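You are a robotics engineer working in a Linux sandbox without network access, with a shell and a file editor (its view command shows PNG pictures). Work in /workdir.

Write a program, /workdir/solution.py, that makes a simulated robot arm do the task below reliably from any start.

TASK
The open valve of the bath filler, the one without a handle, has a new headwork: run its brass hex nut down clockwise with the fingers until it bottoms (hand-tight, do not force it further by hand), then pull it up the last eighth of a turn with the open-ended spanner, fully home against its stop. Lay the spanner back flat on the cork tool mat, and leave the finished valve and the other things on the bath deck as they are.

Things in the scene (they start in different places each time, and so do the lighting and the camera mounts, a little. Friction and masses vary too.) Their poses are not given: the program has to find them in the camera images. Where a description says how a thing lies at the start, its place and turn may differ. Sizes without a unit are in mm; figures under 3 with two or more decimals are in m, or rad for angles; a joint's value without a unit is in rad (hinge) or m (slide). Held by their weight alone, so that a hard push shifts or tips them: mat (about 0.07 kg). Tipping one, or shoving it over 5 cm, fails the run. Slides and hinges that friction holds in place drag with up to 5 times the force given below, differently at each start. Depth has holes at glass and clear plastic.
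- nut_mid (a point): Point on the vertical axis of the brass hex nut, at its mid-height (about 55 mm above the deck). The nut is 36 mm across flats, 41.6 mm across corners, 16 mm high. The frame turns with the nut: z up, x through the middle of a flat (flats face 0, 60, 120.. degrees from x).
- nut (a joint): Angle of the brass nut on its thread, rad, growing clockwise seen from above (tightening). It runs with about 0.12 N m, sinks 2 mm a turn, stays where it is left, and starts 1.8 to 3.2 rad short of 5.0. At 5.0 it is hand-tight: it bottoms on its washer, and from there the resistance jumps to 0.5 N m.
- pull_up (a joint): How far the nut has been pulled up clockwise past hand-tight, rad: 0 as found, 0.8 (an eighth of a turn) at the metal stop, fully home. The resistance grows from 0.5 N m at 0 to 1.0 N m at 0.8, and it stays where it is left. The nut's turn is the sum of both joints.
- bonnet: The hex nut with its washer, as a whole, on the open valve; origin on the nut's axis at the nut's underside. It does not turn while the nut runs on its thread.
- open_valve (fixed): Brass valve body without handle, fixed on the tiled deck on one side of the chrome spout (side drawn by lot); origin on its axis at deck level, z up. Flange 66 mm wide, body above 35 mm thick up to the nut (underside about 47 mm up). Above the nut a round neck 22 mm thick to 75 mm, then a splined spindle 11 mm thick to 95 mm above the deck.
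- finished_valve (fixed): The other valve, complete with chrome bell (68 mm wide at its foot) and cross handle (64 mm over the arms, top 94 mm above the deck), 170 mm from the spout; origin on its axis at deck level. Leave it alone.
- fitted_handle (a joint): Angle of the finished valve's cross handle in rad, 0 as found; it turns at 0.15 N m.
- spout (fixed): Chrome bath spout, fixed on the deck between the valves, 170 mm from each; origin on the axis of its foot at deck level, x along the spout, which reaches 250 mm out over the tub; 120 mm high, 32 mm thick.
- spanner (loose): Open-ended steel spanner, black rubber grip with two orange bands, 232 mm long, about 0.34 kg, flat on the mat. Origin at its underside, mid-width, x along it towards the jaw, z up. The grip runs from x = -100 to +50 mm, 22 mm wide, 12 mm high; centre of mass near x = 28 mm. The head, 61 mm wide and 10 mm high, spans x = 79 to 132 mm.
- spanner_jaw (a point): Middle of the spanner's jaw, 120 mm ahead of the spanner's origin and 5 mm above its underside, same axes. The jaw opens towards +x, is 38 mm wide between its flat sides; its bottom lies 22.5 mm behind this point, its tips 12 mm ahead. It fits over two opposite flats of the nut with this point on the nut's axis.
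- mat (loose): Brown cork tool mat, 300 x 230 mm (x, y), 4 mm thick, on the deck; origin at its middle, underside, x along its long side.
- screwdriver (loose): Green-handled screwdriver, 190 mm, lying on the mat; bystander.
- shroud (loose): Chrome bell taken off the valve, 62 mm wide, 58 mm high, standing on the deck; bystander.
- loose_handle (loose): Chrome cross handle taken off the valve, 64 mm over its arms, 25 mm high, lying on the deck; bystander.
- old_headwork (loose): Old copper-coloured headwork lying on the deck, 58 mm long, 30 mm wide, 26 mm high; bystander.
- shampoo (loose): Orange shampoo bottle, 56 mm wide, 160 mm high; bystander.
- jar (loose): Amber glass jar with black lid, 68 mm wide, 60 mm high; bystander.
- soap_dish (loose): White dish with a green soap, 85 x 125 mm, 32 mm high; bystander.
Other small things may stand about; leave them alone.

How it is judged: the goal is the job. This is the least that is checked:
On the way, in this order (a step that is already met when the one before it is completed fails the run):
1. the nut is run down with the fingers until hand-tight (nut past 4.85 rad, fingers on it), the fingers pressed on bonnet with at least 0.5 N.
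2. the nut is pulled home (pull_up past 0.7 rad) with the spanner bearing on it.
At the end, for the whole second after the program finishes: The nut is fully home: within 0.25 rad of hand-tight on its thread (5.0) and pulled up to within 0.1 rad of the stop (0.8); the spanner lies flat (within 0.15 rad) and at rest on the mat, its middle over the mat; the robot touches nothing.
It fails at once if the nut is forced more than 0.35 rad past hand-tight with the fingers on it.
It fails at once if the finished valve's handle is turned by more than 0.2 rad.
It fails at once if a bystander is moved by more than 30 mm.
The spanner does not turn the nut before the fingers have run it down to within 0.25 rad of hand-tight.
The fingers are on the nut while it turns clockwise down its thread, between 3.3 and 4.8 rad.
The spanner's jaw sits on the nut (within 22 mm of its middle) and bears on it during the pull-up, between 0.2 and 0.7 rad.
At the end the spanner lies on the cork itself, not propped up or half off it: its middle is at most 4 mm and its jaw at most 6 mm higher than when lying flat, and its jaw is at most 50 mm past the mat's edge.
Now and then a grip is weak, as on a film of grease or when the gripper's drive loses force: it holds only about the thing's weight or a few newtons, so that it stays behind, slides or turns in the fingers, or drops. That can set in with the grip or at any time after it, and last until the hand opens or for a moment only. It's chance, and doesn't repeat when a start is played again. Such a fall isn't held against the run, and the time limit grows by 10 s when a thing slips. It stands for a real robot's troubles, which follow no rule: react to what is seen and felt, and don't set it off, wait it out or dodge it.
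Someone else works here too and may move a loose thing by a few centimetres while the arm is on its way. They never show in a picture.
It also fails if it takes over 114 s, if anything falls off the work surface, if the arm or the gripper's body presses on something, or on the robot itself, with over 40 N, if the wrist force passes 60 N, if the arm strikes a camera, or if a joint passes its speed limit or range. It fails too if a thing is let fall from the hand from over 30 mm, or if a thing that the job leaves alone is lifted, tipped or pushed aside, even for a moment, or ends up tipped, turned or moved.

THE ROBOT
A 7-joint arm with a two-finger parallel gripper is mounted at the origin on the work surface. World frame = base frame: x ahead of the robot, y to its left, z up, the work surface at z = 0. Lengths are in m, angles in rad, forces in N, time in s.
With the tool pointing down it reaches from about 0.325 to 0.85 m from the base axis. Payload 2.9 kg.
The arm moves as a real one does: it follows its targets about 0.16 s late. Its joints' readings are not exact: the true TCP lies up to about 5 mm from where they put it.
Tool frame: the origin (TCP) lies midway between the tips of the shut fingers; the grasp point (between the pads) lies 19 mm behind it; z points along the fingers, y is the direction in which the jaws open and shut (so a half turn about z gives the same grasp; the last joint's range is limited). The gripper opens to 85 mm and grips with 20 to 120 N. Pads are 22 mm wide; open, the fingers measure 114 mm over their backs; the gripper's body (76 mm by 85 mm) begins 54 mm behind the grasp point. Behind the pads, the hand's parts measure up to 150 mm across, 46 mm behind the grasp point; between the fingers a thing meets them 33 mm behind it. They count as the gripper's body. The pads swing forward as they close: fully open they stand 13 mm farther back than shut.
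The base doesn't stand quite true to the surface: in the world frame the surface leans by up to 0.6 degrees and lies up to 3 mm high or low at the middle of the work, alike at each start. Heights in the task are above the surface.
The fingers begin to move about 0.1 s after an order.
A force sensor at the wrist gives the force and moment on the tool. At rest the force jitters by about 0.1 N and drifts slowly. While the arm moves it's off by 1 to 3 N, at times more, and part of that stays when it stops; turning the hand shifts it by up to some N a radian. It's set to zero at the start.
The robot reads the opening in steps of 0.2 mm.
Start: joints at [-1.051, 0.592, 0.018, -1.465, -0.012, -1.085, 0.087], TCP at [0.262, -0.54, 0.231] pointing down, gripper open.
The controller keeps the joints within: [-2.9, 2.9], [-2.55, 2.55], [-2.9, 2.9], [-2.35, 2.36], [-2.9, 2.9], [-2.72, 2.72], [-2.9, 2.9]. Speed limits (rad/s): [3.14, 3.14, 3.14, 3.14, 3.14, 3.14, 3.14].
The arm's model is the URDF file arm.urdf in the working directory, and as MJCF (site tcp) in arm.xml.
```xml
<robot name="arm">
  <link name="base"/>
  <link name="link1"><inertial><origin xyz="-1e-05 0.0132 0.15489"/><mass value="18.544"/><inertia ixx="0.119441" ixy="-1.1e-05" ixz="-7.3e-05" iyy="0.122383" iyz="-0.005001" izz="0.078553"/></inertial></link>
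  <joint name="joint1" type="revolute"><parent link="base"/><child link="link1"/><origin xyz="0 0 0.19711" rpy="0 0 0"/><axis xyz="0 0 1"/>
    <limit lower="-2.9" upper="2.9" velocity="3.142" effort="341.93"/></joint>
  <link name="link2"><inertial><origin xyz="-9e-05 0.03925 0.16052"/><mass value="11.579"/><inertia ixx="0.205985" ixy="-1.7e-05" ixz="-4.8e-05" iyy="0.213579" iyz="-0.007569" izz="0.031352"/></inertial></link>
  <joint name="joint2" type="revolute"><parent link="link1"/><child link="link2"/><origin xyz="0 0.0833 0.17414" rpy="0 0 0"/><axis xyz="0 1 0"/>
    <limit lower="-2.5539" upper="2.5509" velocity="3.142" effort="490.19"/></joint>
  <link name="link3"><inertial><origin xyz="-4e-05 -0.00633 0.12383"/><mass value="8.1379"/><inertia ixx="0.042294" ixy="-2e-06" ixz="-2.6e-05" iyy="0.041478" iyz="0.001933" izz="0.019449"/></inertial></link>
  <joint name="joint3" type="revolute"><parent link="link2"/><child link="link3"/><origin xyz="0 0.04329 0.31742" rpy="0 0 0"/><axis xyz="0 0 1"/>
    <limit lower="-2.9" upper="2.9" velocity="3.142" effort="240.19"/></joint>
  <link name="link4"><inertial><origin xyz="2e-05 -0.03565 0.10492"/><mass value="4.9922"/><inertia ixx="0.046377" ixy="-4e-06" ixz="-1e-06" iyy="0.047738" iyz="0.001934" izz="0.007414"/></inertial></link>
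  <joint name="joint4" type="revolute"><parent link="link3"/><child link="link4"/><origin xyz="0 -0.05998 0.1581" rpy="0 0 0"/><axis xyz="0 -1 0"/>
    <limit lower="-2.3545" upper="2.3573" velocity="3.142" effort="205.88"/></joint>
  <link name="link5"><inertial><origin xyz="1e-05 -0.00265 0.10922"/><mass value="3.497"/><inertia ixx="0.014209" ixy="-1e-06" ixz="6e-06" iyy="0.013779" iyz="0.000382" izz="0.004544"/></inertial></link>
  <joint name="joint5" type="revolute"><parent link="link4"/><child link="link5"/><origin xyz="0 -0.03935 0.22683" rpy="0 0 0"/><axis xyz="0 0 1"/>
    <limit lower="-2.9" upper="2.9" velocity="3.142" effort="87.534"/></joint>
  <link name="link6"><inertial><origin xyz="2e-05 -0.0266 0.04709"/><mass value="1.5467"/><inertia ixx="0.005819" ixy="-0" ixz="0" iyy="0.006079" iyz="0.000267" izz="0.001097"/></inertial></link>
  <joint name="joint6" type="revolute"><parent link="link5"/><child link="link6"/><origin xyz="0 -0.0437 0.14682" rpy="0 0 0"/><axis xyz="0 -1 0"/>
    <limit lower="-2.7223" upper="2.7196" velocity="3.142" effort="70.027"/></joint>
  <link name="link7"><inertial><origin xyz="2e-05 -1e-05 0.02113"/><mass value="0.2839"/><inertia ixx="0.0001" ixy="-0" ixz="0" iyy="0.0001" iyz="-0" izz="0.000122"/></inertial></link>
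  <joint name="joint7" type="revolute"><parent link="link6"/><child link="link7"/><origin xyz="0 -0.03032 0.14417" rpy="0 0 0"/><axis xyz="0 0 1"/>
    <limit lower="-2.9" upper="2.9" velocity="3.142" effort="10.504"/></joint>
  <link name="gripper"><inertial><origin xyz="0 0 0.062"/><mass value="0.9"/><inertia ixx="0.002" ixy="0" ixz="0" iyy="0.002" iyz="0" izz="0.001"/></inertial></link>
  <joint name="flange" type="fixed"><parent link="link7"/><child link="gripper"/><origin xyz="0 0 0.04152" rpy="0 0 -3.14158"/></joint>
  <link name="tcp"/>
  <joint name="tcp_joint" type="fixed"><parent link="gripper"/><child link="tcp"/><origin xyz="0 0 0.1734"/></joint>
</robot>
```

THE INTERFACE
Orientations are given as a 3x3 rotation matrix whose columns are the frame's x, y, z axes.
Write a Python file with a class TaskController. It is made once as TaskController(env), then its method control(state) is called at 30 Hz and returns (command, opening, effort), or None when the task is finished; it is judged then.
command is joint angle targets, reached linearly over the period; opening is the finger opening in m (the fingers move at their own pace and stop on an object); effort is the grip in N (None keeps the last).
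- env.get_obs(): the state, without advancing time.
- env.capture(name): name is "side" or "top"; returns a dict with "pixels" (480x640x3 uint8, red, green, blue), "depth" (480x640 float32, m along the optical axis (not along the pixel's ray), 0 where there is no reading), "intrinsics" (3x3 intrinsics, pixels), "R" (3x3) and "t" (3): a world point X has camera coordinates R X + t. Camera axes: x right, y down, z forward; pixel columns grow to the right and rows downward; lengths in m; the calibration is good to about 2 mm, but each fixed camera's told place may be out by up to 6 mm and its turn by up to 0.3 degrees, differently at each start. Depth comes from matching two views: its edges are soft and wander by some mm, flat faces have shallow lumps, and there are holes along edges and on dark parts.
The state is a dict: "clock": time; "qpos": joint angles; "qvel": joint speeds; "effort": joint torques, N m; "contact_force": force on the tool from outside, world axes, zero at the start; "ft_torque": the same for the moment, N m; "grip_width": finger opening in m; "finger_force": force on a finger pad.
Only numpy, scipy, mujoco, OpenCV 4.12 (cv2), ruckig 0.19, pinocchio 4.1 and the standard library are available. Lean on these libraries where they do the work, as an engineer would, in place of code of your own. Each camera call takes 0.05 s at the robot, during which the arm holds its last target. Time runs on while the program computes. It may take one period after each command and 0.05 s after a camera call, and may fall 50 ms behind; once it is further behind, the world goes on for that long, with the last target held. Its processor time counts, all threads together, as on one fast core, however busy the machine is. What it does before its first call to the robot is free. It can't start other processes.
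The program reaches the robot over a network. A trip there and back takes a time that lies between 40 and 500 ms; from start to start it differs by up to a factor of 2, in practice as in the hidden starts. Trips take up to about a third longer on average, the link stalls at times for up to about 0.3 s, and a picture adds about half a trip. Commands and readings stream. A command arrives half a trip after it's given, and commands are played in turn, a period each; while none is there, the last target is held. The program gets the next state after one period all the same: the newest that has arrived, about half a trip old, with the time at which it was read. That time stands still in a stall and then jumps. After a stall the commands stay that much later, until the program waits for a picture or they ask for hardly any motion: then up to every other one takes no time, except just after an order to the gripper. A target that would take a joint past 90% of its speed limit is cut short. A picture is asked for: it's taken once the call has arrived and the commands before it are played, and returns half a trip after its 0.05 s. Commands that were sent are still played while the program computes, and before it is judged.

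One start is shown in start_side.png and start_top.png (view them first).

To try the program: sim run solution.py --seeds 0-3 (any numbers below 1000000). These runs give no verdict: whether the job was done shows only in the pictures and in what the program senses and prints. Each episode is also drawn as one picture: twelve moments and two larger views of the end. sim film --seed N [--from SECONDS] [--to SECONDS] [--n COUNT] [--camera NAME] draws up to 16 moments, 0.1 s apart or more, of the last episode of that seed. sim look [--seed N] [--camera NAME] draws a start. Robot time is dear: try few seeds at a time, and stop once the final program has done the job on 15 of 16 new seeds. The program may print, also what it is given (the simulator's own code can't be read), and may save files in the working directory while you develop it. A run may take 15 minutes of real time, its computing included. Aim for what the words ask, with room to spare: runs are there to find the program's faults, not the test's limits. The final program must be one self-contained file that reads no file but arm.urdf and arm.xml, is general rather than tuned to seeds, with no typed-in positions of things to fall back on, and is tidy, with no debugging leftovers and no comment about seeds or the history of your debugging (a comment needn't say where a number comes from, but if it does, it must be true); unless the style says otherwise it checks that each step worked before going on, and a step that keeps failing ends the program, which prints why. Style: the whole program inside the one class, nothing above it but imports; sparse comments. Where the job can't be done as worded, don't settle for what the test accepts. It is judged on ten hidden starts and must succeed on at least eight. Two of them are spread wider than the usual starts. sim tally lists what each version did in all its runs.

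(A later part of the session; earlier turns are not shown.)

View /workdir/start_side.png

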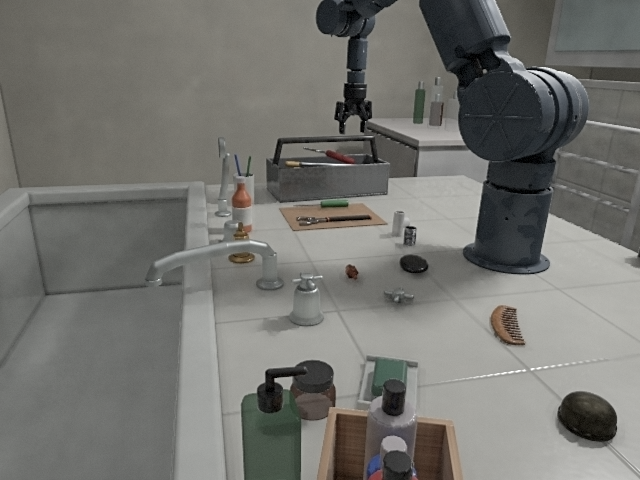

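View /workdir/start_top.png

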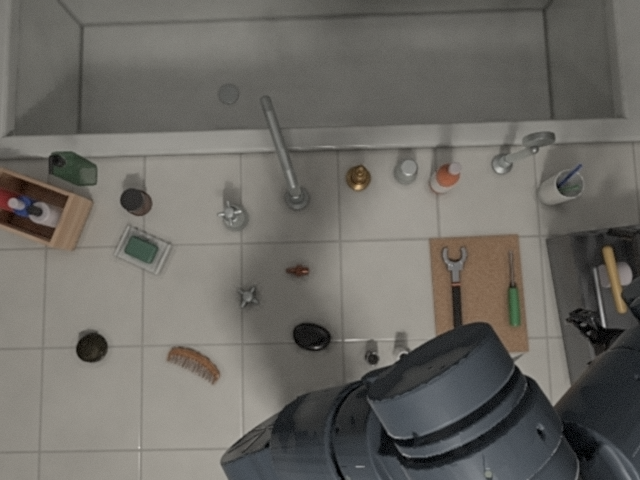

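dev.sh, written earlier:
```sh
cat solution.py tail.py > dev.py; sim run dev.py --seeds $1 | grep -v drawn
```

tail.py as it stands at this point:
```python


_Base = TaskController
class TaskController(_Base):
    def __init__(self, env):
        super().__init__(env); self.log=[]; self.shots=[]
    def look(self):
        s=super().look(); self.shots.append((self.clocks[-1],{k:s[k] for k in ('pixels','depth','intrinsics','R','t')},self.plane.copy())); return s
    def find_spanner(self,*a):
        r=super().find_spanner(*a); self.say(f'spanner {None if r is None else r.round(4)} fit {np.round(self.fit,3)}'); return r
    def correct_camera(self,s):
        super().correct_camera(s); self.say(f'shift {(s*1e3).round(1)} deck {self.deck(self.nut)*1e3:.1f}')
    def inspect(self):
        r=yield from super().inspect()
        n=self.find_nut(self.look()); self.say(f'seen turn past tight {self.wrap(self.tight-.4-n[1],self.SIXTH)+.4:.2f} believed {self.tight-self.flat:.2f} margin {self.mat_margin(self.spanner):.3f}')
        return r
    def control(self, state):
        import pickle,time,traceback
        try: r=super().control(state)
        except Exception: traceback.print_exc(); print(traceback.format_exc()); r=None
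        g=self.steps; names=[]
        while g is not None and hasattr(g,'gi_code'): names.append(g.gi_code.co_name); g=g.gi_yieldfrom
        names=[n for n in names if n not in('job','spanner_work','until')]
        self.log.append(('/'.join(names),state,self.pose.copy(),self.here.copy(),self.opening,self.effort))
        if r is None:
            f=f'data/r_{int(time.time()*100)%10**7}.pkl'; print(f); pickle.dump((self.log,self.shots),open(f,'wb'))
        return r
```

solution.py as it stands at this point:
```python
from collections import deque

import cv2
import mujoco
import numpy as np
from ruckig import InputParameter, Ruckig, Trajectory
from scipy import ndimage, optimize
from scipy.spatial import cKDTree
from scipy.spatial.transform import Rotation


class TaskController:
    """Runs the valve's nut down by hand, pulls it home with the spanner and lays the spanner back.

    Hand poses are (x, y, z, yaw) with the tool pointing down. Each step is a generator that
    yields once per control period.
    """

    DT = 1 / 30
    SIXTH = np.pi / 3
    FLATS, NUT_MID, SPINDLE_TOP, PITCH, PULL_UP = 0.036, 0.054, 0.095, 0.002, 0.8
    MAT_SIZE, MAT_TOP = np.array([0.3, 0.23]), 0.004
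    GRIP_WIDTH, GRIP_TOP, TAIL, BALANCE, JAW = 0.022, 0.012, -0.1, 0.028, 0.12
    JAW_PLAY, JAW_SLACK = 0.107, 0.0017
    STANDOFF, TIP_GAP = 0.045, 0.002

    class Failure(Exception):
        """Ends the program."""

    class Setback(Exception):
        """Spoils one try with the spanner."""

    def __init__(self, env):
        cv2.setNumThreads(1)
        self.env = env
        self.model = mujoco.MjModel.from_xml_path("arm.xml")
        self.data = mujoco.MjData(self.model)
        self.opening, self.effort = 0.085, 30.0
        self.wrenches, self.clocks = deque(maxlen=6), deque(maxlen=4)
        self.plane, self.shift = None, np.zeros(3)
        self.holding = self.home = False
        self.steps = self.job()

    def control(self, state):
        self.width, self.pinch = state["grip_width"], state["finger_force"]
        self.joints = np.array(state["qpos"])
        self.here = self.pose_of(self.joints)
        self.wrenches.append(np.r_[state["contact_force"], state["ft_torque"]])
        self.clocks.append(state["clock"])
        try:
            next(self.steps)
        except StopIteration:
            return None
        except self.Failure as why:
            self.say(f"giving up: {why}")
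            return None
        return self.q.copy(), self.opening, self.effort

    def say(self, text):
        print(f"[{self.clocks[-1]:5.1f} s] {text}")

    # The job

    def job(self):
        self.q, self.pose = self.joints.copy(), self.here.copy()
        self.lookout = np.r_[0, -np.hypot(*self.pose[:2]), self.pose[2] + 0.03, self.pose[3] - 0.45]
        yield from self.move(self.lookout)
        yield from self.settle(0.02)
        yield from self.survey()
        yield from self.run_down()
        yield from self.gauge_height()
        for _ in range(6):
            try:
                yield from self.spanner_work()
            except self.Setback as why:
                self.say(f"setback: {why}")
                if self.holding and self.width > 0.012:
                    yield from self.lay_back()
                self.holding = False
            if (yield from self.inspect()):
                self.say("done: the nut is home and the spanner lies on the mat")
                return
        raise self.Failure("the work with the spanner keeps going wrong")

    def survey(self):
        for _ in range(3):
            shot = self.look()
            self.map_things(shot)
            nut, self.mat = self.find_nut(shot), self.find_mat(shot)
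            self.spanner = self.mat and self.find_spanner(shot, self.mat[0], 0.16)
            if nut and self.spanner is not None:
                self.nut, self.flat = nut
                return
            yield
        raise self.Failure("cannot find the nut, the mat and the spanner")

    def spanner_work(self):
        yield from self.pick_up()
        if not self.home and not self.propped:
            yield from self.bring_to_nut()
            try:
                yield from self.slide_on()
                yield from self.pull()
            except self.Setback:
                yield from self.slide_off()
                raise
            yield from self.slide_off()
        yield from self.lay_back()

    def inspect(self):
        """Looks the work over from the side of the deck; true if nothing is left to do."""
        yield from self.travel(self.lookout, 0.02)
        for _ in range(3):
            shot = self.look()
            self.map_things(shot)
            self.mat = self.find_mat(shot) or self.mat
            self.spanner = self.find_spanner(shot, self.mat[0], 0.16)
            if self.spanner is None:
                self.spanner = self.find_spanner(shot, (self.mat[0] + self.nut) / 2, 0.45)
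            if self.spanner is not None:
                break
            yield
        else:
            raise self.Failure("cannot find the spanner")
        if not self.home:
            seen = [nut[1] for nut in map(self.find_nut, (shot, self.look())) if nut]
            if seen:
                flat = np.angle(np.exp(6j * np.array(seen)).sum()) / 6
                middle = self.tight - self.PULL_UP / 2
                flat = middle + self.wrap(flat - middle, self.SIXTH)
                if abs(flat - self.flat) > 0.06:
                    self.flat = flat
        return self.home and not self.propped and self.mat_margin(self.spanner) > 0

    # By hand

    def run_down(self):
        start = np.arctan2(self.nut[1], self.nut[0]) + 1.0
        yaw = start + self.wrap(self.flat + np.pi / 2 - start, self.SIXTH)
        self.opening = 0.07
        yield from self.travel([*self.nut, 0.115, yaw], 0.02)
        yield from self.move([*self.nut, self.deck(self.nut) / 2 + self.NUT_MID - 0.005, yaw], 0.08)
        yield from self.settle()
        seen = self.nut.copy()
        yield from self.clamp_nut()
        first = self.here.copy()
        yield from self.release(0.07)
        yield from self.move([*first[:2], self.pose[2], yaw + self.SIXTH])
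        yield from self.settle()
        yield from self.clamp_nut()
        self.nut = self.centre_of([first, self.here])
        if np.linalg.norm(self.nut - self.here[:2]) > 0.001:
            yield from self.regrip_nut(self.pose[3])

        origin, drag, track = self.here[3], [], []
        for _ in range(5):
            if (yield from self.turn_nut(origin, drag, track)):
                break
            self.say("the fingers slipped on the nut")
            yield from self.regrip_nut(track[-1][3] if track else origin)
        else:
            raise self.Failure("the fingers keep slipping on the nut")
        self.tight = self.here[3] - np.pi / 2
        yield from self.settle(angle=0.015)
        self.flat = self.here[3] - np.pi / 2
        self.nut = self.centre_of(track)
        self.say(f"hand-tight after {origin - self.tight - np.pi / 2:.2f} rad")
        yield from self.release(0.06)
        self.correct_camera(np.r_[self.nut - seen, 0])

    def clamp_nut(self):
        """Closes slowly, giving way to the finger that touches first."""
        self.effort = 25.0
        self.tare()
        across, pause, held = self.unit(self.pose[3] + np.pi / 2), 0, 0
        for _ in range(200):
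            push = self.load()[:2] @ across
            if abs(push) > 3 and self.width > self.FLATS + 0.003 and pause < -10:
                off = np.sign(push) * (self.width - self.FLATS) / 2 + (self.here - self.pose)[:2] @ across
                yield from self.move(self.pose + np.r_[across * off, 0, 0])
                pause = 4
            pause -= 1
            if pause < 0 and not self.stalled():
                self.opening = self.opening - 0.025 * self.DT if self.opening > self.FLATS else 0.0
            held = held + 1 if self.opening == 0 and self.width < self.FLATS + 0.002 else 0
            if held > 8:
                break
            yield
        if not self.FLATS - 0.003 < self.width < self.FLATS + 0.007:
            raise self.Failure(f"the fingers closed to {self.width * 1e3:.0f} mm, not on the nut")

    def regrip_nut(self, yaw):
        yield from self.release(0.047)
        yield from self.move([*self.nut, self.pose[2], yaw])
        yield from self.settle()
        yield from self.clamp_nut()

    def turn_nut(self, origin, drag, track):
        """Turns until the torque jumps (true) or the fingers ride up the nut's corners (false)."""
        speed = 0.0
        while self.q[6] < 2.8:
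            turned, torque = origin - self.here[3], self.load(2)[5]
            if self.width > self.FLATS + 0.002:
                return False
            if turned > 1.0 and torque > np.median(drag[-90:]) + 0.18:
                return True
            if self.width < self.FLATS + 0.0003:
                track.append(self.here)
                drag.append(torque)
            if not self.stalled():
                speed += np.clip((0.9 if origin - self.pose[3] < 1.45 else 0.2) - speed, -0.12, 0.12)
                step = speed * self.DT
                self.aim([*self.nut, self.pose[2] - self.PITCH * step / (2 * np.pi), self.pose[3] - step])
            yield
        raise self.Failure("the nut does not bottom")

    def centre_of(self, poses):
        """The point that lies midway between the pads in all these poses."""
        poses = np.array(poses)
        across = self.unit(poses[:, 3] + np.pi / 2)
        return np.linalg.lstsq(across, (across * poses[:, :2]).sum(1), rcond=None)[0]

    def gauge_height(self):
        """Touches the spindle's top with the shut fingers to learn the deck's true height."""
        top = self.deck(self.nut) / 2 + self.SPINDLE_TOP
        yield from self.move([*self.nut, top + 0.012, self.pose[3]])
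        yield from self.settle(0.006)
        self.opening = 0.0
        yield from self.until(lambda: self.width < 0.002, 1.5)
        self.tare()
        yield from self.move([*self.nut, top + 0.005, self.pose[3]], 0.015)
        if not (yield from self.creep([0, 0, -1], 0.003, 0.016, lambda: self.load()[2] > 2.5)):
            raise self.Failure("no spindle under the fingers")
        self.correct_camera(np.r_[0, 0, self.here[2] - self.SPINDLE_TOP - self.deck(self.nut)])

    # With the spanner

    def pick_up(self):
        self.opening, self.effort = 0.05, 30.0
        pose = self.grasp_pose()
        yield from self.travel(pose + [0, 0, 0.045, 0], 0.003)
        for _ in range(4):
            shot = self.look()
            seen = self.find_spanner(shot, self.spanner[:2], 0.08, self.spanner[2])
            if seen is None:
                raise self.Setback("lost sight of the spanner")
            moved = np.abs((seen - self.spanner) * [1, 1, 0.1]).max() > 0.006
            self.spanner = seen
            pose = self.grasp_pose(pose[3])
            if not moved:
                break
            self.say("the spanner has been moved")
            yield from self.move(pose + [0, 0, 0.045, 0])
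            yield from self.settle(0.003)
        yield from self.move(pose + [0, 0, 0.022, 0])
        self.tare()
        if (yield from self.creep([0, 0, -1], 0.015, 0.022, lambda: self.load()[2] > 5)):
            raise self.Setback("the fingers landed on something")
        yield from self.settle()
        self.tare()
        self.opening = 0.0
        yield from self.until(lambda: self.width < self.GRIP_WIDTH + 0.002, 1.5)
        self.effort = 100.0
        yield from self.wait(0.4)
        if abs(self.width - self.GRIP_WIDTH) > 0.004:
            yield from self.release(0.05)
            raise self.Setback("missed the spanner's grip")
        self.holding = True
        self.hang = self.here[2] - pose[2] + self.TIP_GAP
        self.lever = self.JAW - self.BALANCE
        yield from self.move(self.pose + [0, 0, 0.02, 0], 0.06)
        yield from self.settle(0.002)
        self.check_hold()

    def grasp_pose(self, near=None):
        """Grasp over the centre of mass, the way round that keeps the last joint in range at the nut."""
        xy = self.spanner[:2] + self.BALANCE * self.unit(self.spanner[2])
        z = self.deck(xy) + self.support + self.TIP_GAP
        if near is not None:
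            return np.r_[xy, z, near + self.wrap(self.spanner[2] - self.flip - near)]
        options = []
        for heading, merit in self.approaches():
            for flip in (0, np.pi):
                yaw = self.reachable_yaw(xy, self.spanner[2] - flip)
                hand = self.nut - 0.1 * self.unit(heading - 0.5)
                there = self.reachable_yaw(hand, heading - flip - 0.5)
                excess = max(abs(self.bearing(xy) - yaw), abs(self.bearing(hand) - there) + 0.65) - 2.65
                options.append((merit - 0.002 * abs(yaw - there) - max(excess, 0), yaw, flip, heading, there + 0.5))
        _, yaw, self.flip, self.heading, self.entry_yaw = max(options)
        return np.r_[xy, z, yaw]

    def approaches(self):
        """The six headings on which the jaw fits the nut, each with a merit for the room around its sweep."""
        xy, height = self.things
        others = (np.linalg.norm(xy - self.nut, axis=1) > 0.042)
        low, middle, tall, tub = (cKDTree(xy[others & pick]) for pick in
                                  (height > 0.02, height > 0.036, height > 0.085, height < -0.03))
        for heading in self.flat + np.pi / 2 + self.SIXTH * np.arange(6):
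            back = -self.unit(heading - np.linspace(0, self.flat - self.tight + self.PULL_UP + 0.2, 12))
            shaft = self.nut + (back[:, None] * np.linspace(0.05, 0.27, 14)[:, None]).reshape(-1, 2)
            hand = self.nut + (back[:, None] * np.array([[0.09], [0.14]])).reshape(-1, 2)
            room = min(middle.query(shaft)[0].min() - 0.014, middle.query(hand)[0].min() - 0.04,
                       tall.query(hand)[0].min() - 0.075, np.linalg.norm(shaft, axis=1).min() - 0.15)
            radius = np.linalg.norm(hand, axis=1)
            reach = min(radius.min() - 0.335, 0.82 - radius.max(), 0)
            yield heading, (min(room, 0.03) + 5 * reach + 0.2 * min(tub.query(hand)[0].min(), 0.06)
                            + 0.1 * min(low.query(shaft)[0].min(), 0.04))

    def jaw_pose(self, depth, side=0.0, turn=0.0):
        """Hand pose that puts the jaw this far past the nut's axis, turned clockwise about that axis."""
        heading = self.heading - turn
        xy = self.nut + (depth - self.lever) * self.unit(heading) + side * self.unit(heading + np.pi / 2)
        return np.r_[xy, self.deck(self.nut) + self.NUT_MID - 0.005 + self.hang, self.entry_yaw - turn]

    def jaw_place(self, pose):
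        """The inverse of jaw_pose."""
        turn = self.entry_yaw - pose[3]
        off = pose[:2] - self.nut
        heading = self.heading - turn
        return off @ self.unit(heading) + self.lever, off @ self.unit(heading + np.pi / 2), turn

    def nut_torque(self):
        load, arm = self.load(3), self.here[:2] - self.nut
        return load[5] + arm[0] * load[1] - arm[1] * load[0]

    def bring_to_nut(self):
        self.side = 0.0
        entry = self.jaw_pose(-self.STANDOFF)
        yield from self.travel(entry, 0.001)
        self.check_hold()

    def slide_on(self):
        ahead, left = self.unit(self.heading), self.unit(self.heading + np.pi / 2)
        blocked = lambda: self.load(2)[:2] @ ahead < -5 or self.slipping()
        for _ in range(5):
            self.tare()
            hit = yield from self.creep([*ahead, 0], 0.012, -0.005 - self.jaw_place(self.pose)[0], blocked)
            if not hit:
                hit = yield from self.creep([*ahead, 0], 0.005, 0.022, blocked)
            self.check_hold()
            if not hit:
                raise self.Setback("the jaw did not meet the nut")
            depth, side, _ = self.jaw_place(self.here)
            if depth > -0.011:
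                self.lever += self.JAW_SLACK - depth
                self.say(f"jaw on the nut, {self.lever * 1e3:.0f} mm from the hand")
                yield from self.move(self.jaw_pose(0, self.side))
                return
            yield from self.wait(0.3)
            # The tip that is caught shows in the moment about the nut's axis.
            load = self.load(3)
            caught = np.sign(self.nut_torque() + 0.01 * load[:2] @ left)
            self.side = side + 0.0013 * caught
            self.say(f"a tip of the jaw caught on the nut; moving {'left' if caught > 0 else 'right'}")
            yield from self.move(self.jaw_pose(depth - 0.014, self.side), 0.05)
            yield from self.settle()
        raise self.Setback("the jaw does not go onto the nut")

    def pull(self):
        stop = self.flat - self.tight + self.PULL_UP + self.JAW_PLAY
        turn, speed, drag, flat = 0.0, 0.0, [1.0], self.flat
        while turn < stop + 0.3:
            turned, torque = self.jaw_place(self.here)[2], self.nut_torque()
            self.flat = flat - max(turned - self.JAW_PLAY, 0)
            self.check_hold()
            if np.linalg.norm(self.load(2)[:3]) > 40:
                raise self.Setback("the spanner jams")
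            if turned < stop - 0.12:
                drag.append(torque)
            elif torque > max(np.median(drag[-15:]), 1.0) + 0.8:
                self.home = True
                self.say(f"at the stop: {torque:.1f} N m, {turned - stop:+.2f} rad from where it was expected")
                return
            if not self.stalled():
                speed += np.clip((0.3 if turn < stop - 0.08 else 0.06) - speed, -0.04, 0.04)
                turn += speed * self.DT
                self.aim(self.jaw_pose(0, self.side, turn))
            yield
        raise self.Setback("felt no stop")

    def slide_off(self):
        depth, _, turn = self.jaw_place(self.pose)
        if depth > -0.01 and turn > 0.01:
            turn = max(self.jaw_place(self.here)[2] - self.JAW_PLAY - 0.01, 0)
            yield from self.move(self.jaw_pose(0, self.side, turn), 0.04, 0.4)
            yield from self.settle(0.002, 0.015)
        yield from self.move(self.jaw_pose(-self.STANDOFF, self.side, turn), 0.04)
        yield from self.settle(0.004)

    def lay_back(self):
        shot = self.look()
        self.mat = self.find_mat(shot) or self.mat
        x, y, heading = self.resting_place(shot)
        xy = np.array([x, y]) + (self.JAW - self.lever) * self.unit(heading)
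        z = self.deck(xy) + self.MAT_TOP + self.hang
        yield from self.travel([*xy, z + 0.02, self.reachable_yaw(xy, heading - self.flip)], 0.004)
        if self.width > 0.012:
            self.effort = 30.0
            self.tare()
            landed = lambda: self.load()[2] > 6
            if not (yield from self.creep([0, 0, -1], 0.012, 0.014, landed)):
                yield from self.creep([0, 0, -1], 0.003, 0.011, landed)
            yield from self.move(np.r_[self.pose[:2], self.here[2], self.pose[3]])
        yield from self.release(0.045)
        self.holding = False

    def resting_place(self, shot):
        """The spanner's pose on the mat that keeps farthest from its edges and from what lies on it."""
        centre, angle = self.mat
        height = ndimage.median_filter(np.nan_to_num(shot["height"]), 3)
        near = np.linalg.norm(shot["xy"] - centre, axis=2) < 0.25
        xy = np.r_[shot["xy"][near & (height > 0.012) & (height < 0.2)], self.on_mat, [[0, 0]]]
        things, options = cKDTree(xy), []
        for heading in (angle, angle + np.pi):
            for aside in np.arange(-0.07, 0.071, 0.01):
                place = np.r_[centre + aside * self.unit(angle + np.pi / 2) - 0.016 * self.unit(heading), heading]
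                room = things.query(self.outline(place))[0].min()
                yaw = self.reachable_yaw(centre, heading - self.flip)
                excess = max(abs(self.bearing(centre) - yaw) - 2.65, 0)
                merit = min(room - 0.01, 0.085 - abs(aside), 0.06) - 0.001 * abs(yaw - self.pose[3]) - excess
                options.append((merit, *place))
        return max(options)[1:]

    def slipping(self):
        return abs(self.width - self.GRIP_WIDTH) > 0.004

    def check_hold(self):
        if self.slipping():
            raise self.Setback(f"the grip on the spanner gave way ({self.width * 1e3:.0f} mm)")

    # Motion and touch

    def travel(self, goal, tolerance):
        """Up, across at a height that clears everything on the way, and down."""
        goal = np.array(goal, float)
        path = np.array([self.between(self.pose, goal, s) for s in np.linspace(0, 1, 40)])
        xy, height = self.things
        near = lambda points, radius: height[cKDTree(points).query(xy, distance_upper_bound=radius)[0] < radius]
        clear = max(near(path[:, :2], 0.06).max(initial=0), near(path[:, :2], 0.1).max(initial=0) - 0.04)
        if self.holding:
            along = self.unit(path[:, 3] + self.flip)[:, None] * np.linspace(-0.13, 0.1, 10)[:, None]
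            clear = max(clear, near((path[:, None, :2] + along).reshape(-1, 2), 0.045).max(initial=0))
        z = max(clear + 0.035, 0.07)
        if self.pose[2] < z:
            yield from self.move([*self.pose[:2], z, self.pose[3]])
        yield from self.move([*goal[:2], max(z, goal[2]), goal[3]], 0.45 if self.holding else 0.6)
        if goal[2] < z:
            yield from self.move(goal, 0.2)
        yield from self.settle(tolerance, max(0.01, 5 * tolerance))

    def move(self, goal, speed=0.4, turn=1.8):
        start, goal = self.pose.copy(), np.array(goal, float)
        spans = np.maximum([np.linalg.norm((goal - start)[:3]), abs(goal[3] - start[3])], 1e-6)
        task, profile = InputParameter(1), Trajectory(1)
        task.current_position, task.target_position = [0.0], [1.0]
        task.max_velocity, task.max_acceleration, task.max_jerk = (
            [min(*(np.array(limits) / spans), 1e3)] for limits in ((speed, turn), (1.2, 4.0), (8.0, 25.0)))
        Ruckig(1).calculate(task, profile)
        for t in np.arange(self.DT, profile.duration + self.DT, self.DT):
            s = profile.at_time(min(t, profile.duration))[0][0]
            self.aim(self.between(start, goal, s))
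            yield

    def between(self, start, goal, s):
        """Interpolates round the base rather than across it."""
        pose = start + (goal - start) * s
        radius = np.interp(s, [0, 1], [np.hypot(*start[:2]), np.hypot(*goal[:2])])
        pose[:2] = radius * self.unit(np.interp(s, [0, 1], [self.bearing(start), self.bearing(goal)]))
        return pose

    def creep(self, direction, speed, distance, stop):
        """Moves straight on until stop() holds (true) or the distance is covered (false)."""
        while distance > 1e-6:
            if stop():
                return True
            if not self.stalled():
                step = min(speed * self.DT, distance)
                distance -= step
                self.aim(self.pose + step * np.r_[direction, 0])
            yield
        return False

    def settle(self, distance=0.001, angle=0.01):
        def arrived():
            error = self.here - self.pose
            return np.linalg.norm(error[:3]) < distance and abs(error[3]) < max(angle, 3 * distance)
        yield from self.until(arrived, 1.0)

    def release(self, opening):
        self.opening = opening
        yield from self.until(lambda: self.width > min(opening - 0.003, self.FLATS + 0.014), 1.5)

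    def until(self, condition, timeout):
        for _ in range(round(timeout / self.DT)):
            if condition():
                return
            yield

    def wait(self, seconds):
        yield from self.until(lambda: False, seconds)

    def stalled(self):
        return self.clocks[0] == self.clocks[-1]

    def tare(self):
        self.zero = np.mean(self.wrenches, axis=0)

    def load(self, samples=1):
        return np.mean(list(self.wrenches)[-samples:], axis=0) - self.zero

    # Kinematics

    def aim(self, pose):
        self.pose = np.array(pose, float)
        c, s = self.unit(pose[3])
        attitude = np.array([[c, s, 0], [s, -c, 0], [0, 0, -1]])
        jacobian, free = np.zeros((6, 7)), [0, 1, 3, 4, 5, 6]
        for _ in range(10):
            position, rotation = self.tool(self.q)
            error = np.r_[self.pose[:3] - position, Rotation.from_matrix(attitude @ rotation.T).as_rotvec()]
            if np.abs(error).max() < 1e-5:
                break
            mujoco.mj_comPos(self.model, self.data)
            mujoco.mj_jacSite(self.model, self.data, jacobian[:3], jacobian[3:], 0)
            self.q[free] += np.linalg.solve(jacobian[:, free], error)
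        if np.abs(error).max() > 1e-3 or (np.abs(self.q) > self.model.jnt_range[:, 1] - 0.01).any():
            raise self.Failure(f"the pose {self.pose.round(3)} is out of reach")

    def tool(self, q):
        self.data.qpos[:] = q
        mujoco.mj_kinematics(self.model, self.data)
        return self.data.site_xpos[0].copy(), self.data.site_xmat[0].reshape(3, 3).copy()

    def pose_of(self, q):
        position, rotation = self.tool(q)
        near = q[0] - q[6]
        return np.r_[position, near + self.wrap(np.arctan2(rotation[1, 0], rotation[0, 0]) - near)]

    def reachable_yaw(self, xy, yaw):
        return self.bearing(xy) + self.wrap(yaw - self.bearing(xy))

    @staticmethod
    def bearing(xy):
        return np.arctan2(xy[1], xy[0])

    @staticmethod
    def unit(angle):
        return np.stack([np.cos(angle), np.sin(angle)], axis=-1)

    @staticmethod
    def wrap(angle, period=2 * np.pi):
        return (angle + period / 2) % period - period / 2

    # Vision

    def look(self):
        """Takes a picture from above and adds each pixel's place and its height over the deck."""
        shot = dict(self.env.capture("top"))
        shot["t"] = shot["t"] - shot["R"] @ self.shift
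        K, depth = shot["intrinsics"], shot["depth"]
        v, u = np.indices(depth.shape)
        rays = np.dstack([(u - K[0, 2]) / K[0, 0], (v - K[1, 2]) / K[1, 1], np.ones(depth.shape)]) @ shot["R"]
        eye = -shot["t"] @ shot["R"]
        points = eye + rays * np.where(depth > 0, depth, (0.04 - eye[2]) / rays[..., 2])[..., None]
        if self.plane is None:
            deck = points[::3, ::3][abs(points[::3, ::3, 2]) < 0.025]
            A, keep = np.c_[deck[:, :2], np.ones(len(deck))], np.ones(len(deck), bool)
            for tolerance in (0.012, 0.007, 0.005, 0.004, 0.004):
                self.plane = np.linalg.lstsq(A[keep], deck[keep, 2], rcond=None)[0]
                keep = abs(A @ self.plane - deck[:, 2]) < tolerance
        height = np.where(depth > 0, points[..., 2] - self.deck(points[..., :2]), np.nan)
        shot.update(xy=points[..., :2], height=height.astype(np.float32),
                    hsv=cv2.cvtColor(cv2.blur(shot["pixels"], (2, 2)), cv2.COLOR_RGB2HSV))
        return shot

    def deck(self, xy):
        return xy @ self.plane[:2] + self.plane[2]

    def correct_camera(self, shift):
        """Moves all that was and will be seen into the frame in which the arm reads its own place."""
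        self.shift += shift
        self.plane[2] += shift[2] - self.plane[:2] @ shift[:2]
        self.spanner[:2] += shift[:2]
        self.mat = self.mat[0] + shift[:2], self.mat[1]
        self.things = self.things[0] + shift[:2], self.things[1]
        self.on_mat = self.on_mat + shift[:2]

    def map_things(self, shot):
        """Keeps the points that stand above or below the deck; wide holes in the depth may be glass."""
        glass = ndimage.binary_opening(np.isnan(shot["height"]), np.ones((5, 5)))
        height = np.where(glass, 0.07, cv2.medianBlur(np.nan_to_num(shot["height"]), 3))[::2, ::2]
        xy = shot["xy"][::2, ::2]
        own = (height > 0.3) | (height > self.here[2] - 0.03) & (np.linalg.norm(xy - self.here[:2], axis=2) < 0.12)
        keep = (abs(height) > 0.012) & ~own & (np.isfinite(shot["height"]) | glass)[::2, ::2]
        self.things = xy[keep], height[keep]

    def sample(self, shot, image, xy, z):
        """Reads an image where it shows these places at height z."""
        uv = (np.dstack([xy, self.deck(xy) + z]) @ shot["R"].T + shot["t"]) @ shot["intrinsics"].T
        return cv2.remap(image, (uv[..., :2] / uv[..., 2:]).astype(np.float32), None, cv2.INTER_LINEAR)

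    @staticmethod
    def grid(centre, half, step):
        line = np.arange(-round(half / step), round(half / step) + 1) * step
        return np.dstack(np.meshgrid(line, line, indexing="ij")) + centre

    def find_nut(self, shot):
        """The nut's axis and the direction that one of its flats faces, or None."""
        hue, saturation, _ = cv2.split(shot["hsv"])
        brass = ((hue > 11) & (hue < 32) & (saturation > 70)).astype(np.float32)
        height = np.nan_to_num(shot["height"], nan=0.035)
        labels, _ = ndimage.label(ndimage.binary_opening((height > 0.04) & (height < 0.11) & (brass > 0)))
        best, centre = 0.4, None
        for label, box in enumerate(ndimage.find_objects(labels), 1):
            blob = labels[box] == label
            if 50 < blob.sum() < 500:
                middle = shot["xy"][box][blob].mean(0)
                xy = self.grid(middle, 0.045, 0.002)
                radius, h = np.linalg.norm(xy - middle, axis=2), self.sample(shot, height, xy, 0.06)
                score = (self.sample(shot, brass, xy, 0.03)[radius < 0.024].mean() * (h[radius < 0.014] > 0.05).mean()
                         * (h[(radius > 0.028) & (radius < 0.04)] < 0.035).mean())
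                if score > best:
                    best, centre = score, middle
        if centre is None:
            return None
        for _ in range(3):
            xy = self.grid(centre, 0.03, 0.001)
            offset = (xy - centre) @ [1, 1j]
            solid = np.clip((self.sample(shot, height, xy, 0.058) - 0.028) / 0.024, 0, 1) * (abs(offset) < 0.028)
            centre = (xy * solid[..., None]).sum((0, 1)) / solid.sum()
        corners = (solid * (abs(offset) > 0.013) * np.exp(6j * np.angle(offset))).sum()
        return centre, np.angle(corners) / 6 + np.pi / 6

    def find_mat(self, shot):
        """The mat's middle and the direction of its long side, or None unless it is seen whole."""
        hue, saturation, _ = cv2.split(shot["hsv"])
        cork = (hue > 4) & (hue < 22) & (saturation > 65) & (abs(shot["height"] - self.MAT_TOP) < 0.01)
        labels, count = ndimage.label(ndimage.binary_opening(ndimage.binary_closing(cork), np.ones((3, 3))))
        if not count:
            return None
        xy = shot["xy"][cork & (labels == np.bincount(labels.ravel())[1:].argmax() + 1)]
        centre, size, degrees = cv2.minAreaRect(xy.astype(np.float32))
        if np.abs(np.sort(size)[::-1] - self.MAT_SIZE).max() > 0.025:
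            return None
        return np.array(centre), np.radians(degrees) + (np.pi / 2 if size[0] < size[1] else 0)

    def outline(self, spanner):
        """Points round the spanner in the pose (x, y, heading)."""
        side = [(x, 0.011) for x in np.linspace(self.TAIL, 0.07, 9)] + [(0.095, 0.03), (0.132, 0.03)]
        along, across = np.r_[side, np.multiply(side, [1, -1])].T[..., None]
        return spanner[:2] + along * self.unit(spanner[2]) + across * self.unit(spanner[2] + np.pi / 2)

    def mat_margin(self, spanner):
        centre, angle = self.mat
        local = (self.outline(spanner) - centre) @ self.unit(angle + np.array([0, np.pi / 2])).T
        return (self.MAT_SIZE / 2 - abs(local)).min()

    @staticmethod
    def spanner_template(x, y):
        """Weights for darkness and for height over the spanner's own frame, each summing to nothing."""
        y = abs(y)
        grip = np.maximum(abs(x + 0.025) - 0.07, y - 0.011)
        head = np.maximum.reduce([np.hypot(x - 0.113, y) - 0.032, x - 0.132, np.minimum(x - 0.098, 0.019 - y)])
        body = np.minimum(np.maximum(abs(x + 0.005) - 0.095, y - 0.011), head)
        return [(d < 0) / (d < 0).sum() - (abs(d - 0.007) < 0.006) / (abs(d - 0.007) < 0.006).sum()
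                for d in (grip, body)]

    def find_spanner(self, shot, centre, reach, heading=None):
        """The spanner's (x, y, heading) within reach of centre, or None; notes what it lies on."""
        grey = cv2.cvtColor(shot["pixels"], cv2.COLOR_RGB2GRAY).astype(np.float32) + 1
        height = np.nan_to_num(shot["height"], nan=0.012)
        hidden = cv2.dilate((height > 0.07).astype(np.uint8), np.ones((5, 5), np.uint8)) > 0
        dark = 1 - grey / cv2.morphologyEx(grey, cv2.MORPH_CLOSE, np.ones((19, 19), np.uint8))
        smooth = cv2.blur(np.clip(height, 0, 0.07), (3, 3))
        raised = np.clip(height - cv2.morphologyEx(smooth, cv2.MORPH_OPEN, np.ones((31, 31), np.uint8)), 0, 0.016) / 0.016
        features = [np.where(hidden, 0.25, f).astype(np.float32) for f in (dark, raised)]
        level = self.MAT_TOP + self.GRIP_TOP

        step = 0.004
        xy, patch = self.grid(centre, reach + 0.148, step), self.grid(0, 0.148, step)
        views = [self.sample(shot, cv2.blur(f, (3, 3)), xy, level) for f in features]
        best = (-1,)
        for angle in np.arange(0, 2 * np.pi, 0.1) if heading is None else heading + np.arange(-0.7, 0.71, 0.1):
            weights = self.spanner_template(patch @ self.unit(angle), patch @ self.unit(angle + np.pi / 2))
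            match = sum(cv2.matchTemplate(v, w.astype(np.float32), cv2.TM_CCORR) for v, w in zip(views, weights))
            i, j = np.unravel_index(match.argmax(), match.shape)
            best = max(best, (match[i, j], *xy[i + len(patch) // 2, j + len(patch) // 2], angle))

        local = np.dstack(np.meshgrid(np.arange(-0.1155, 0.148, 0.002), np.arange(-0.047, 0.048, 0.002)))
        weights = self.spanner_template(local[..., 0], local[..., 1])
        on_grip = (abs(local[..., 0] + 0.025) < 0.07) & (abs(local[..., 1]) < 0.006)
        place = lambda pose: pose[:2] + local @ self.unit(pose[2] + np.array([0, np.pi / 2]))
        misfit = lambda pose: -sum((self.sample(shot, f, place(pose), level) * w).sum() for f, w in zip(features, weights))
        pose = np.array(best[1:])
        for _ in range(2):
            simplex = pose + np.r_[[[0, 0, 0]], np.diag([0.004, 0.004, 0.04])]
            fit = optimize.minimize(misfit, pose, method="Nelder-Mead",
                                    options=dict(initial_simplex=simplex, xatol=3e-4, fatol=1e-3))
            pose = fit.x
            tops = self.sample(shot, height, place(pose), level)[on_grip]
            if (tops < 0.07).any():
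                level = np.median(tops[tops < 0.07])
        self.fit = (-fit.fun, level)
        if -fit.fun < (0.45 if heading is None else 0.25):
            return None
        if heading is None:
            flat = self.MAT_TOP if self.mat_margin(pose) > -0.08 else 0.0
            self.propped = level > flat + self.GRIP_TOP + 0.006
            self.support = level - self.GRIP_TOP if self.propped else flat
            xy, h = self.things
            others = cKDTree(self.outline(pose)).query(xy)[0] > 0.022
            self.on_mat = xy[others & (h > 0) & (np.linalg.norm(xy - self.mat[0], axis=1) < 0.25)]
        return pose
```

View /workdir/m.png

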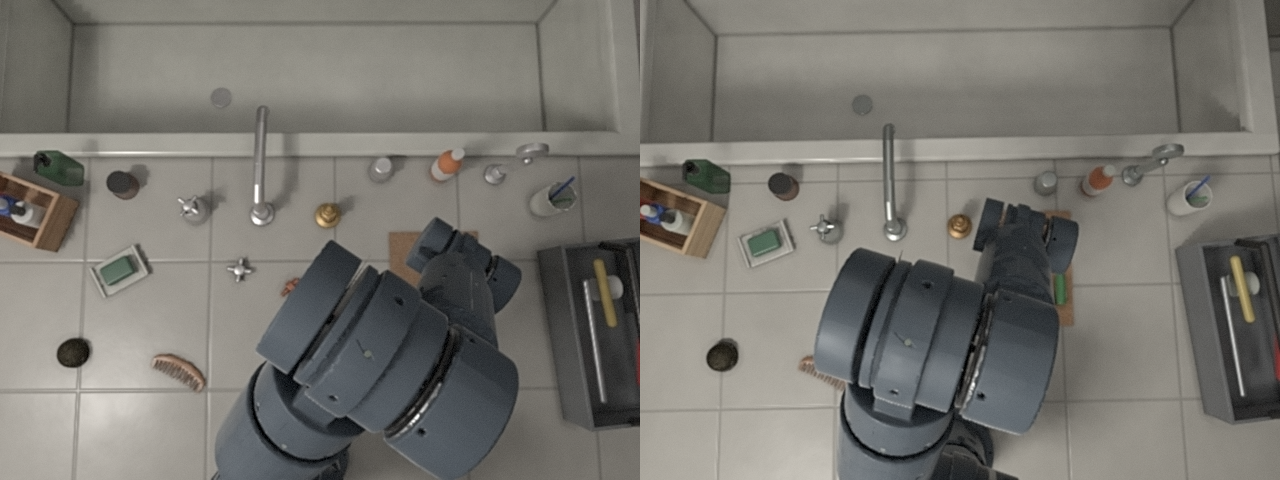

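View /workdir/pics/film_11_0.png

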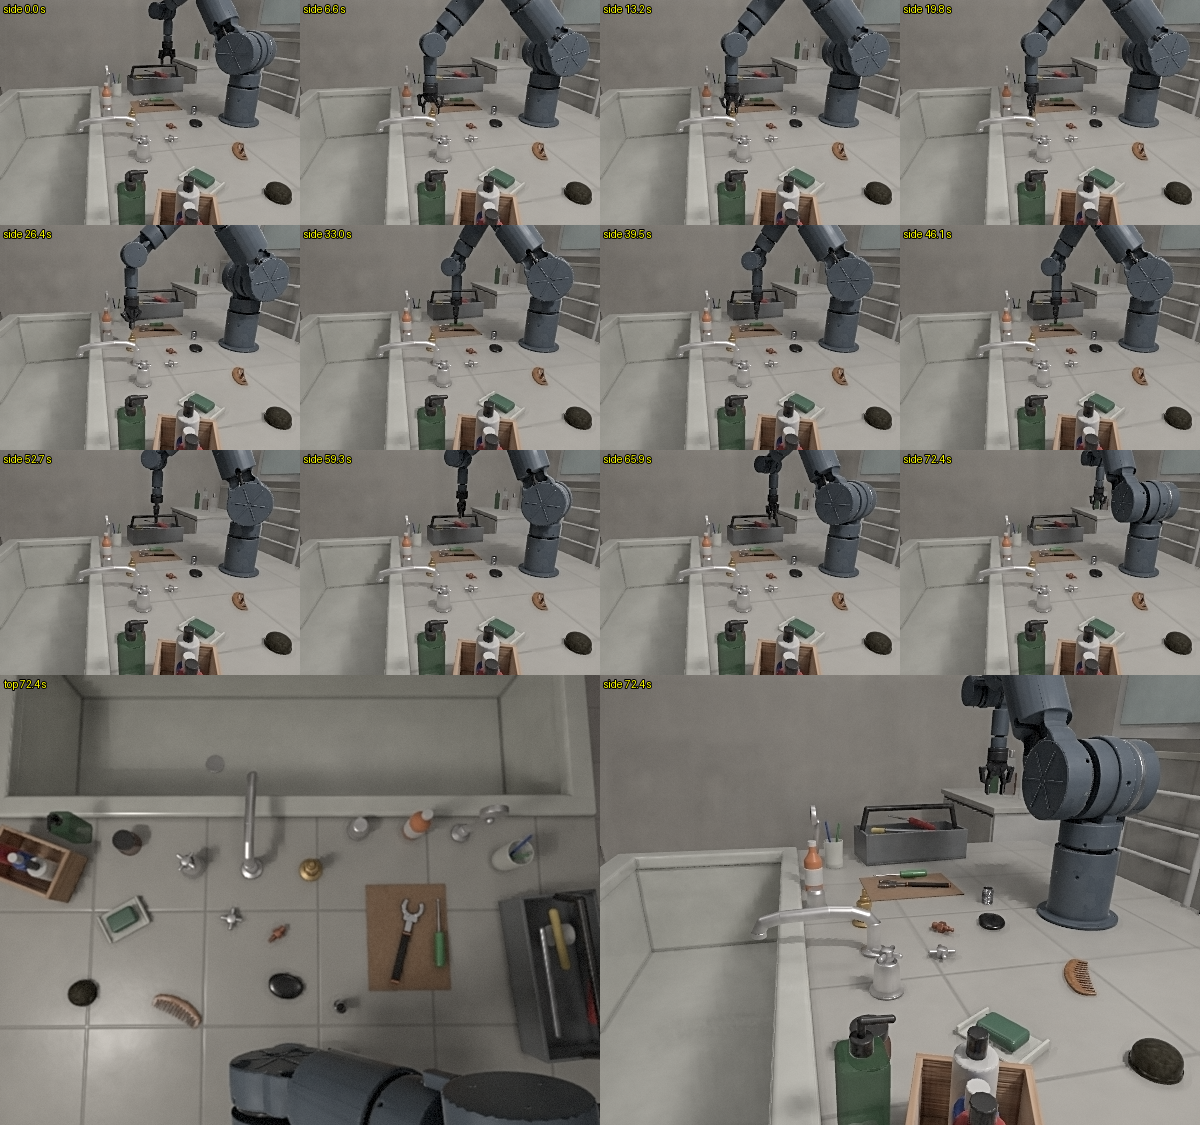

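```bash
cd /workdir; python - <<'E'
s=open('solution.py').read()
a=s.index("        for _ in range(4):\n            shot = self.look()\n            seen = self.find_spanner"); b=s.index("        yield from self.move(pose + [0, 0, 0.022, 0])")
s=s[:a]+'''        if not self.doubted and self.spanner_drift() > 0.008:
            self.doubted = True
            raise self.Setback("the spanner has been moved")
        self.doubted = False
'''+s[b:]
s=s.replace("self.holding = self.home = False","self.holding = self.home = self.doubted = False")
s=s.replace("def grasp_pose(self, near=None):","def grasp_pose(self):")
s=s.replace('''        if near is not None:
            return np.r_[xy, z, near + self.wrap(self.spanner[2] - self.flip - near)]
''','')
s=s.replace('''                self.nut, self.flat = nut
''','''                self.nut, self.flat = nut
                self.witness = self.env.capture("side")
''')
s=s.replace('''        if not self.home:
            seen =''','''        self.witness = self.env.capture("side")
        if not self.home:
            seen =''')
s=s.replace("def find_spanner(self, shot, centre, reach, heading=None):","def find_spanner(self, shot, centre, reach):")
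s=s.replace("np.arange(0, 2 * np.pi, 0.1) if heading is None else heading + np.arange(-0.7, 0.71, 0.1)","np.arange(0, 2 * np.pi, 0.1)")
a=s.index("        if -fit.fun < (0.45")
s=s[:a]+'''        if -fit.fun < 0.45:
            return None
        flat = self.MAT_TOP if self.mat_margin(pose) > -0.08 else 0.0
        self.propped = level > flat + self.GRIP_TOP + 0.006
        self.support = level - self.GRIP_TOP if self.propped else flat
        xy, h = self.things
        others = cKDTree(self.outline(pose)).query(xy)[0] > 0.022
        self.on_mat = xy[others & (h > 0) & (np.linalg.norm(xy - self.mat[0], axis=1) < 0.25)]
        return pose

    def spanner_drift(self):
        """How far the spanner has moved since it was found, seen from the side, under the hand."""
        step, reach = 0.002, 30
        axes = self.unit(self.spanner[2] + np.array([0, np.pi / 2]))
        local = np.dstack(np.meshgrid(np.arange(-0.18, 0.2, step), np.arange(-0.094, 0.095, step)))
        views = []
        for shot in (self.witness, self.env.capture("side")):
            grey = np.log(cv2.cvtColor(shot["pixels"], cv2.COLOR_RGB2GRAY).astype(np.float32) + 10)
            detail = grey - cv2.GaussianBlur(grey, (0, 0), 4)
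            views.append(self.sample(shot, detail, self.spanner[:2] + local @ axes, self.support + 0.006))
        match = cv2.matchTemplate(views[1], views[0][reach:-reach, reach:-reach], cv2.TM_CCOEFF_NORMED)
        self.drift = (match.max(), match[reach, reach], np.subtract(np.unravel_index(match.argmax(), match.shape), reach) * 2)
        return step * np.linalg.norm(np.subtract(np.unravel_index(match.argmax(), match.shape), reach))
'''
open('solution.py','w').write(s)
t=open('tail.py').read()
t=t.replace("    def correct_camera","""    def spanner_drift(self):
        r=super().spanner_drift(); self.say(f'drift {self.drift}'); return r
    def correct_camera""")
t=t.replace("self.shots=[]","""self.shots=[]; self.sides=[]
        outer=self
        class E:
            def capture(s,n):
                c=env.capture(n)
                if n=='side': outer.sides.append((outer.clocks[-1],c))
                return c
        self.env=E()""").replace("pickle.dump((self.log,self.shots)","pickle.dump((self.log,(self.shots,self.sides))")
open('tail.py','w').write(t)
E
sh dev.sh 1-2
```

```text
seed 1: stopped at 114.01 s: out of time (114.01 s, 0.34 s of it while the program computed)
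  peaks (forces smoothed over 0.04 s; joint_speed as a share of its limit): {'wrist_N': 33.19, 'joint_speed': 0.72}
  printed:
    [  1.2 s] spanner [ 0.4308 -0.1876  6.1433] fit [1.046 0.014]
    [ 21.2 s] hand-tight after 2.13 rad
    [ 21.6 s] shift [ 3.3 -8.6  0. ] deck 0.5
    [ 25.9 s] shift [ 0.  0. -1.] deck -0.5
    [ 28.4 s] drift (np.float32(0.9642734), np.float32(0.9642734), array([0, 0]))
    [ 42.2 s] jaw on the nut, 88 mm from the hand
    [ 54.2 s] setback: felt no stop
    [ 64.5 s] spanner [ 0.4465 -0.1912 -0.026 ] fit [1.031 0.014]
    [ 64.5 s] seen turn past tight 0.78 believed 0.79 margin 0.029
    [ 68.7 s] drift (np.float32(0.973328), np.float32(0.973328), array([0, 0]))
    [ 82.3 s] jaw on the nut, 87 mm from the hand
    [ 91.9 s] setback: felt no stop
    [102.0 s] spanner [ 0.4465 -0.1919 -0.0235] fit [1.053 0.015]
    [102.0 s] seen turn past tight 0.78 believed 0.77 margin 0.029
    [106.4 s] drift (np.float32(0.9710313), np.float32(0.9710313), array([0, 0]))
seed 2: stopped at 114.01 s: out of time (114.01 s, 0.44 s of it while the program computed)
  peaks (forces smoothed over 0.04 s; joint_speed as a share of its limit): {'wrist_N': 30.49, 'joint_speed': 0.83}
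  printed:
    [  1.3 s] spanner [ 0.4807 -0.192   0.0847] fit [0.998 0.016]
    [ 21.8 s] hand-tight after 2.28 rad
    [ 22.2 s] shift [-7.1  0.2  0. ] deck 6.5
    [ 27.8 s] shift [ 0.  0. -7.] deck -0.5
    [ 30.4 s] drift (np.float32(0.9874435), np.float32(0.9874435), array([0, 0]))
    [ 34.7 s] setback: the grip on the spanner gave way (18 mm)
    [ 46.0 s] spanner [ 0.504  -0.2137  3.176 ] fit [0.992 0.016]
    [ 46.0 s] seen turn past tight 0.10 believed 0.08 margin 0.030
    [ 51.6 s] drift (np.float32(0.98826736), np.float32(0.98826736), array([0, 0]))
    [ 64.5 s] jaw on the nut, 90 mm from the hand
    [ 76.6 s] setback: felt no stop
    [ 87.9 s] spanner [ 0.5004 -0.2946  3.1851] fit [0.95  0.016]
    [ 87.9 s] seen turn past tight 0.83 believed 0.80 margin 0.031
    [ 93.0 s] drift (np.float32(0.9818757), np.float32(0.9818757), array([0, 0]))
    [ 97.4 s] setback: the grip on the spanner gave way (18 mm)
    [107.1 s] spanner [ 0.504  -0.3029  3.1803] fit [0.973 0.015]
    [107.1 s] seen turn past tight 0.85 believed 0.80 margin 0.026
    [111.2 s] drift (np.float32(0.98106486), np.float32(0.98106486), array([0, 0]))
2 run
```

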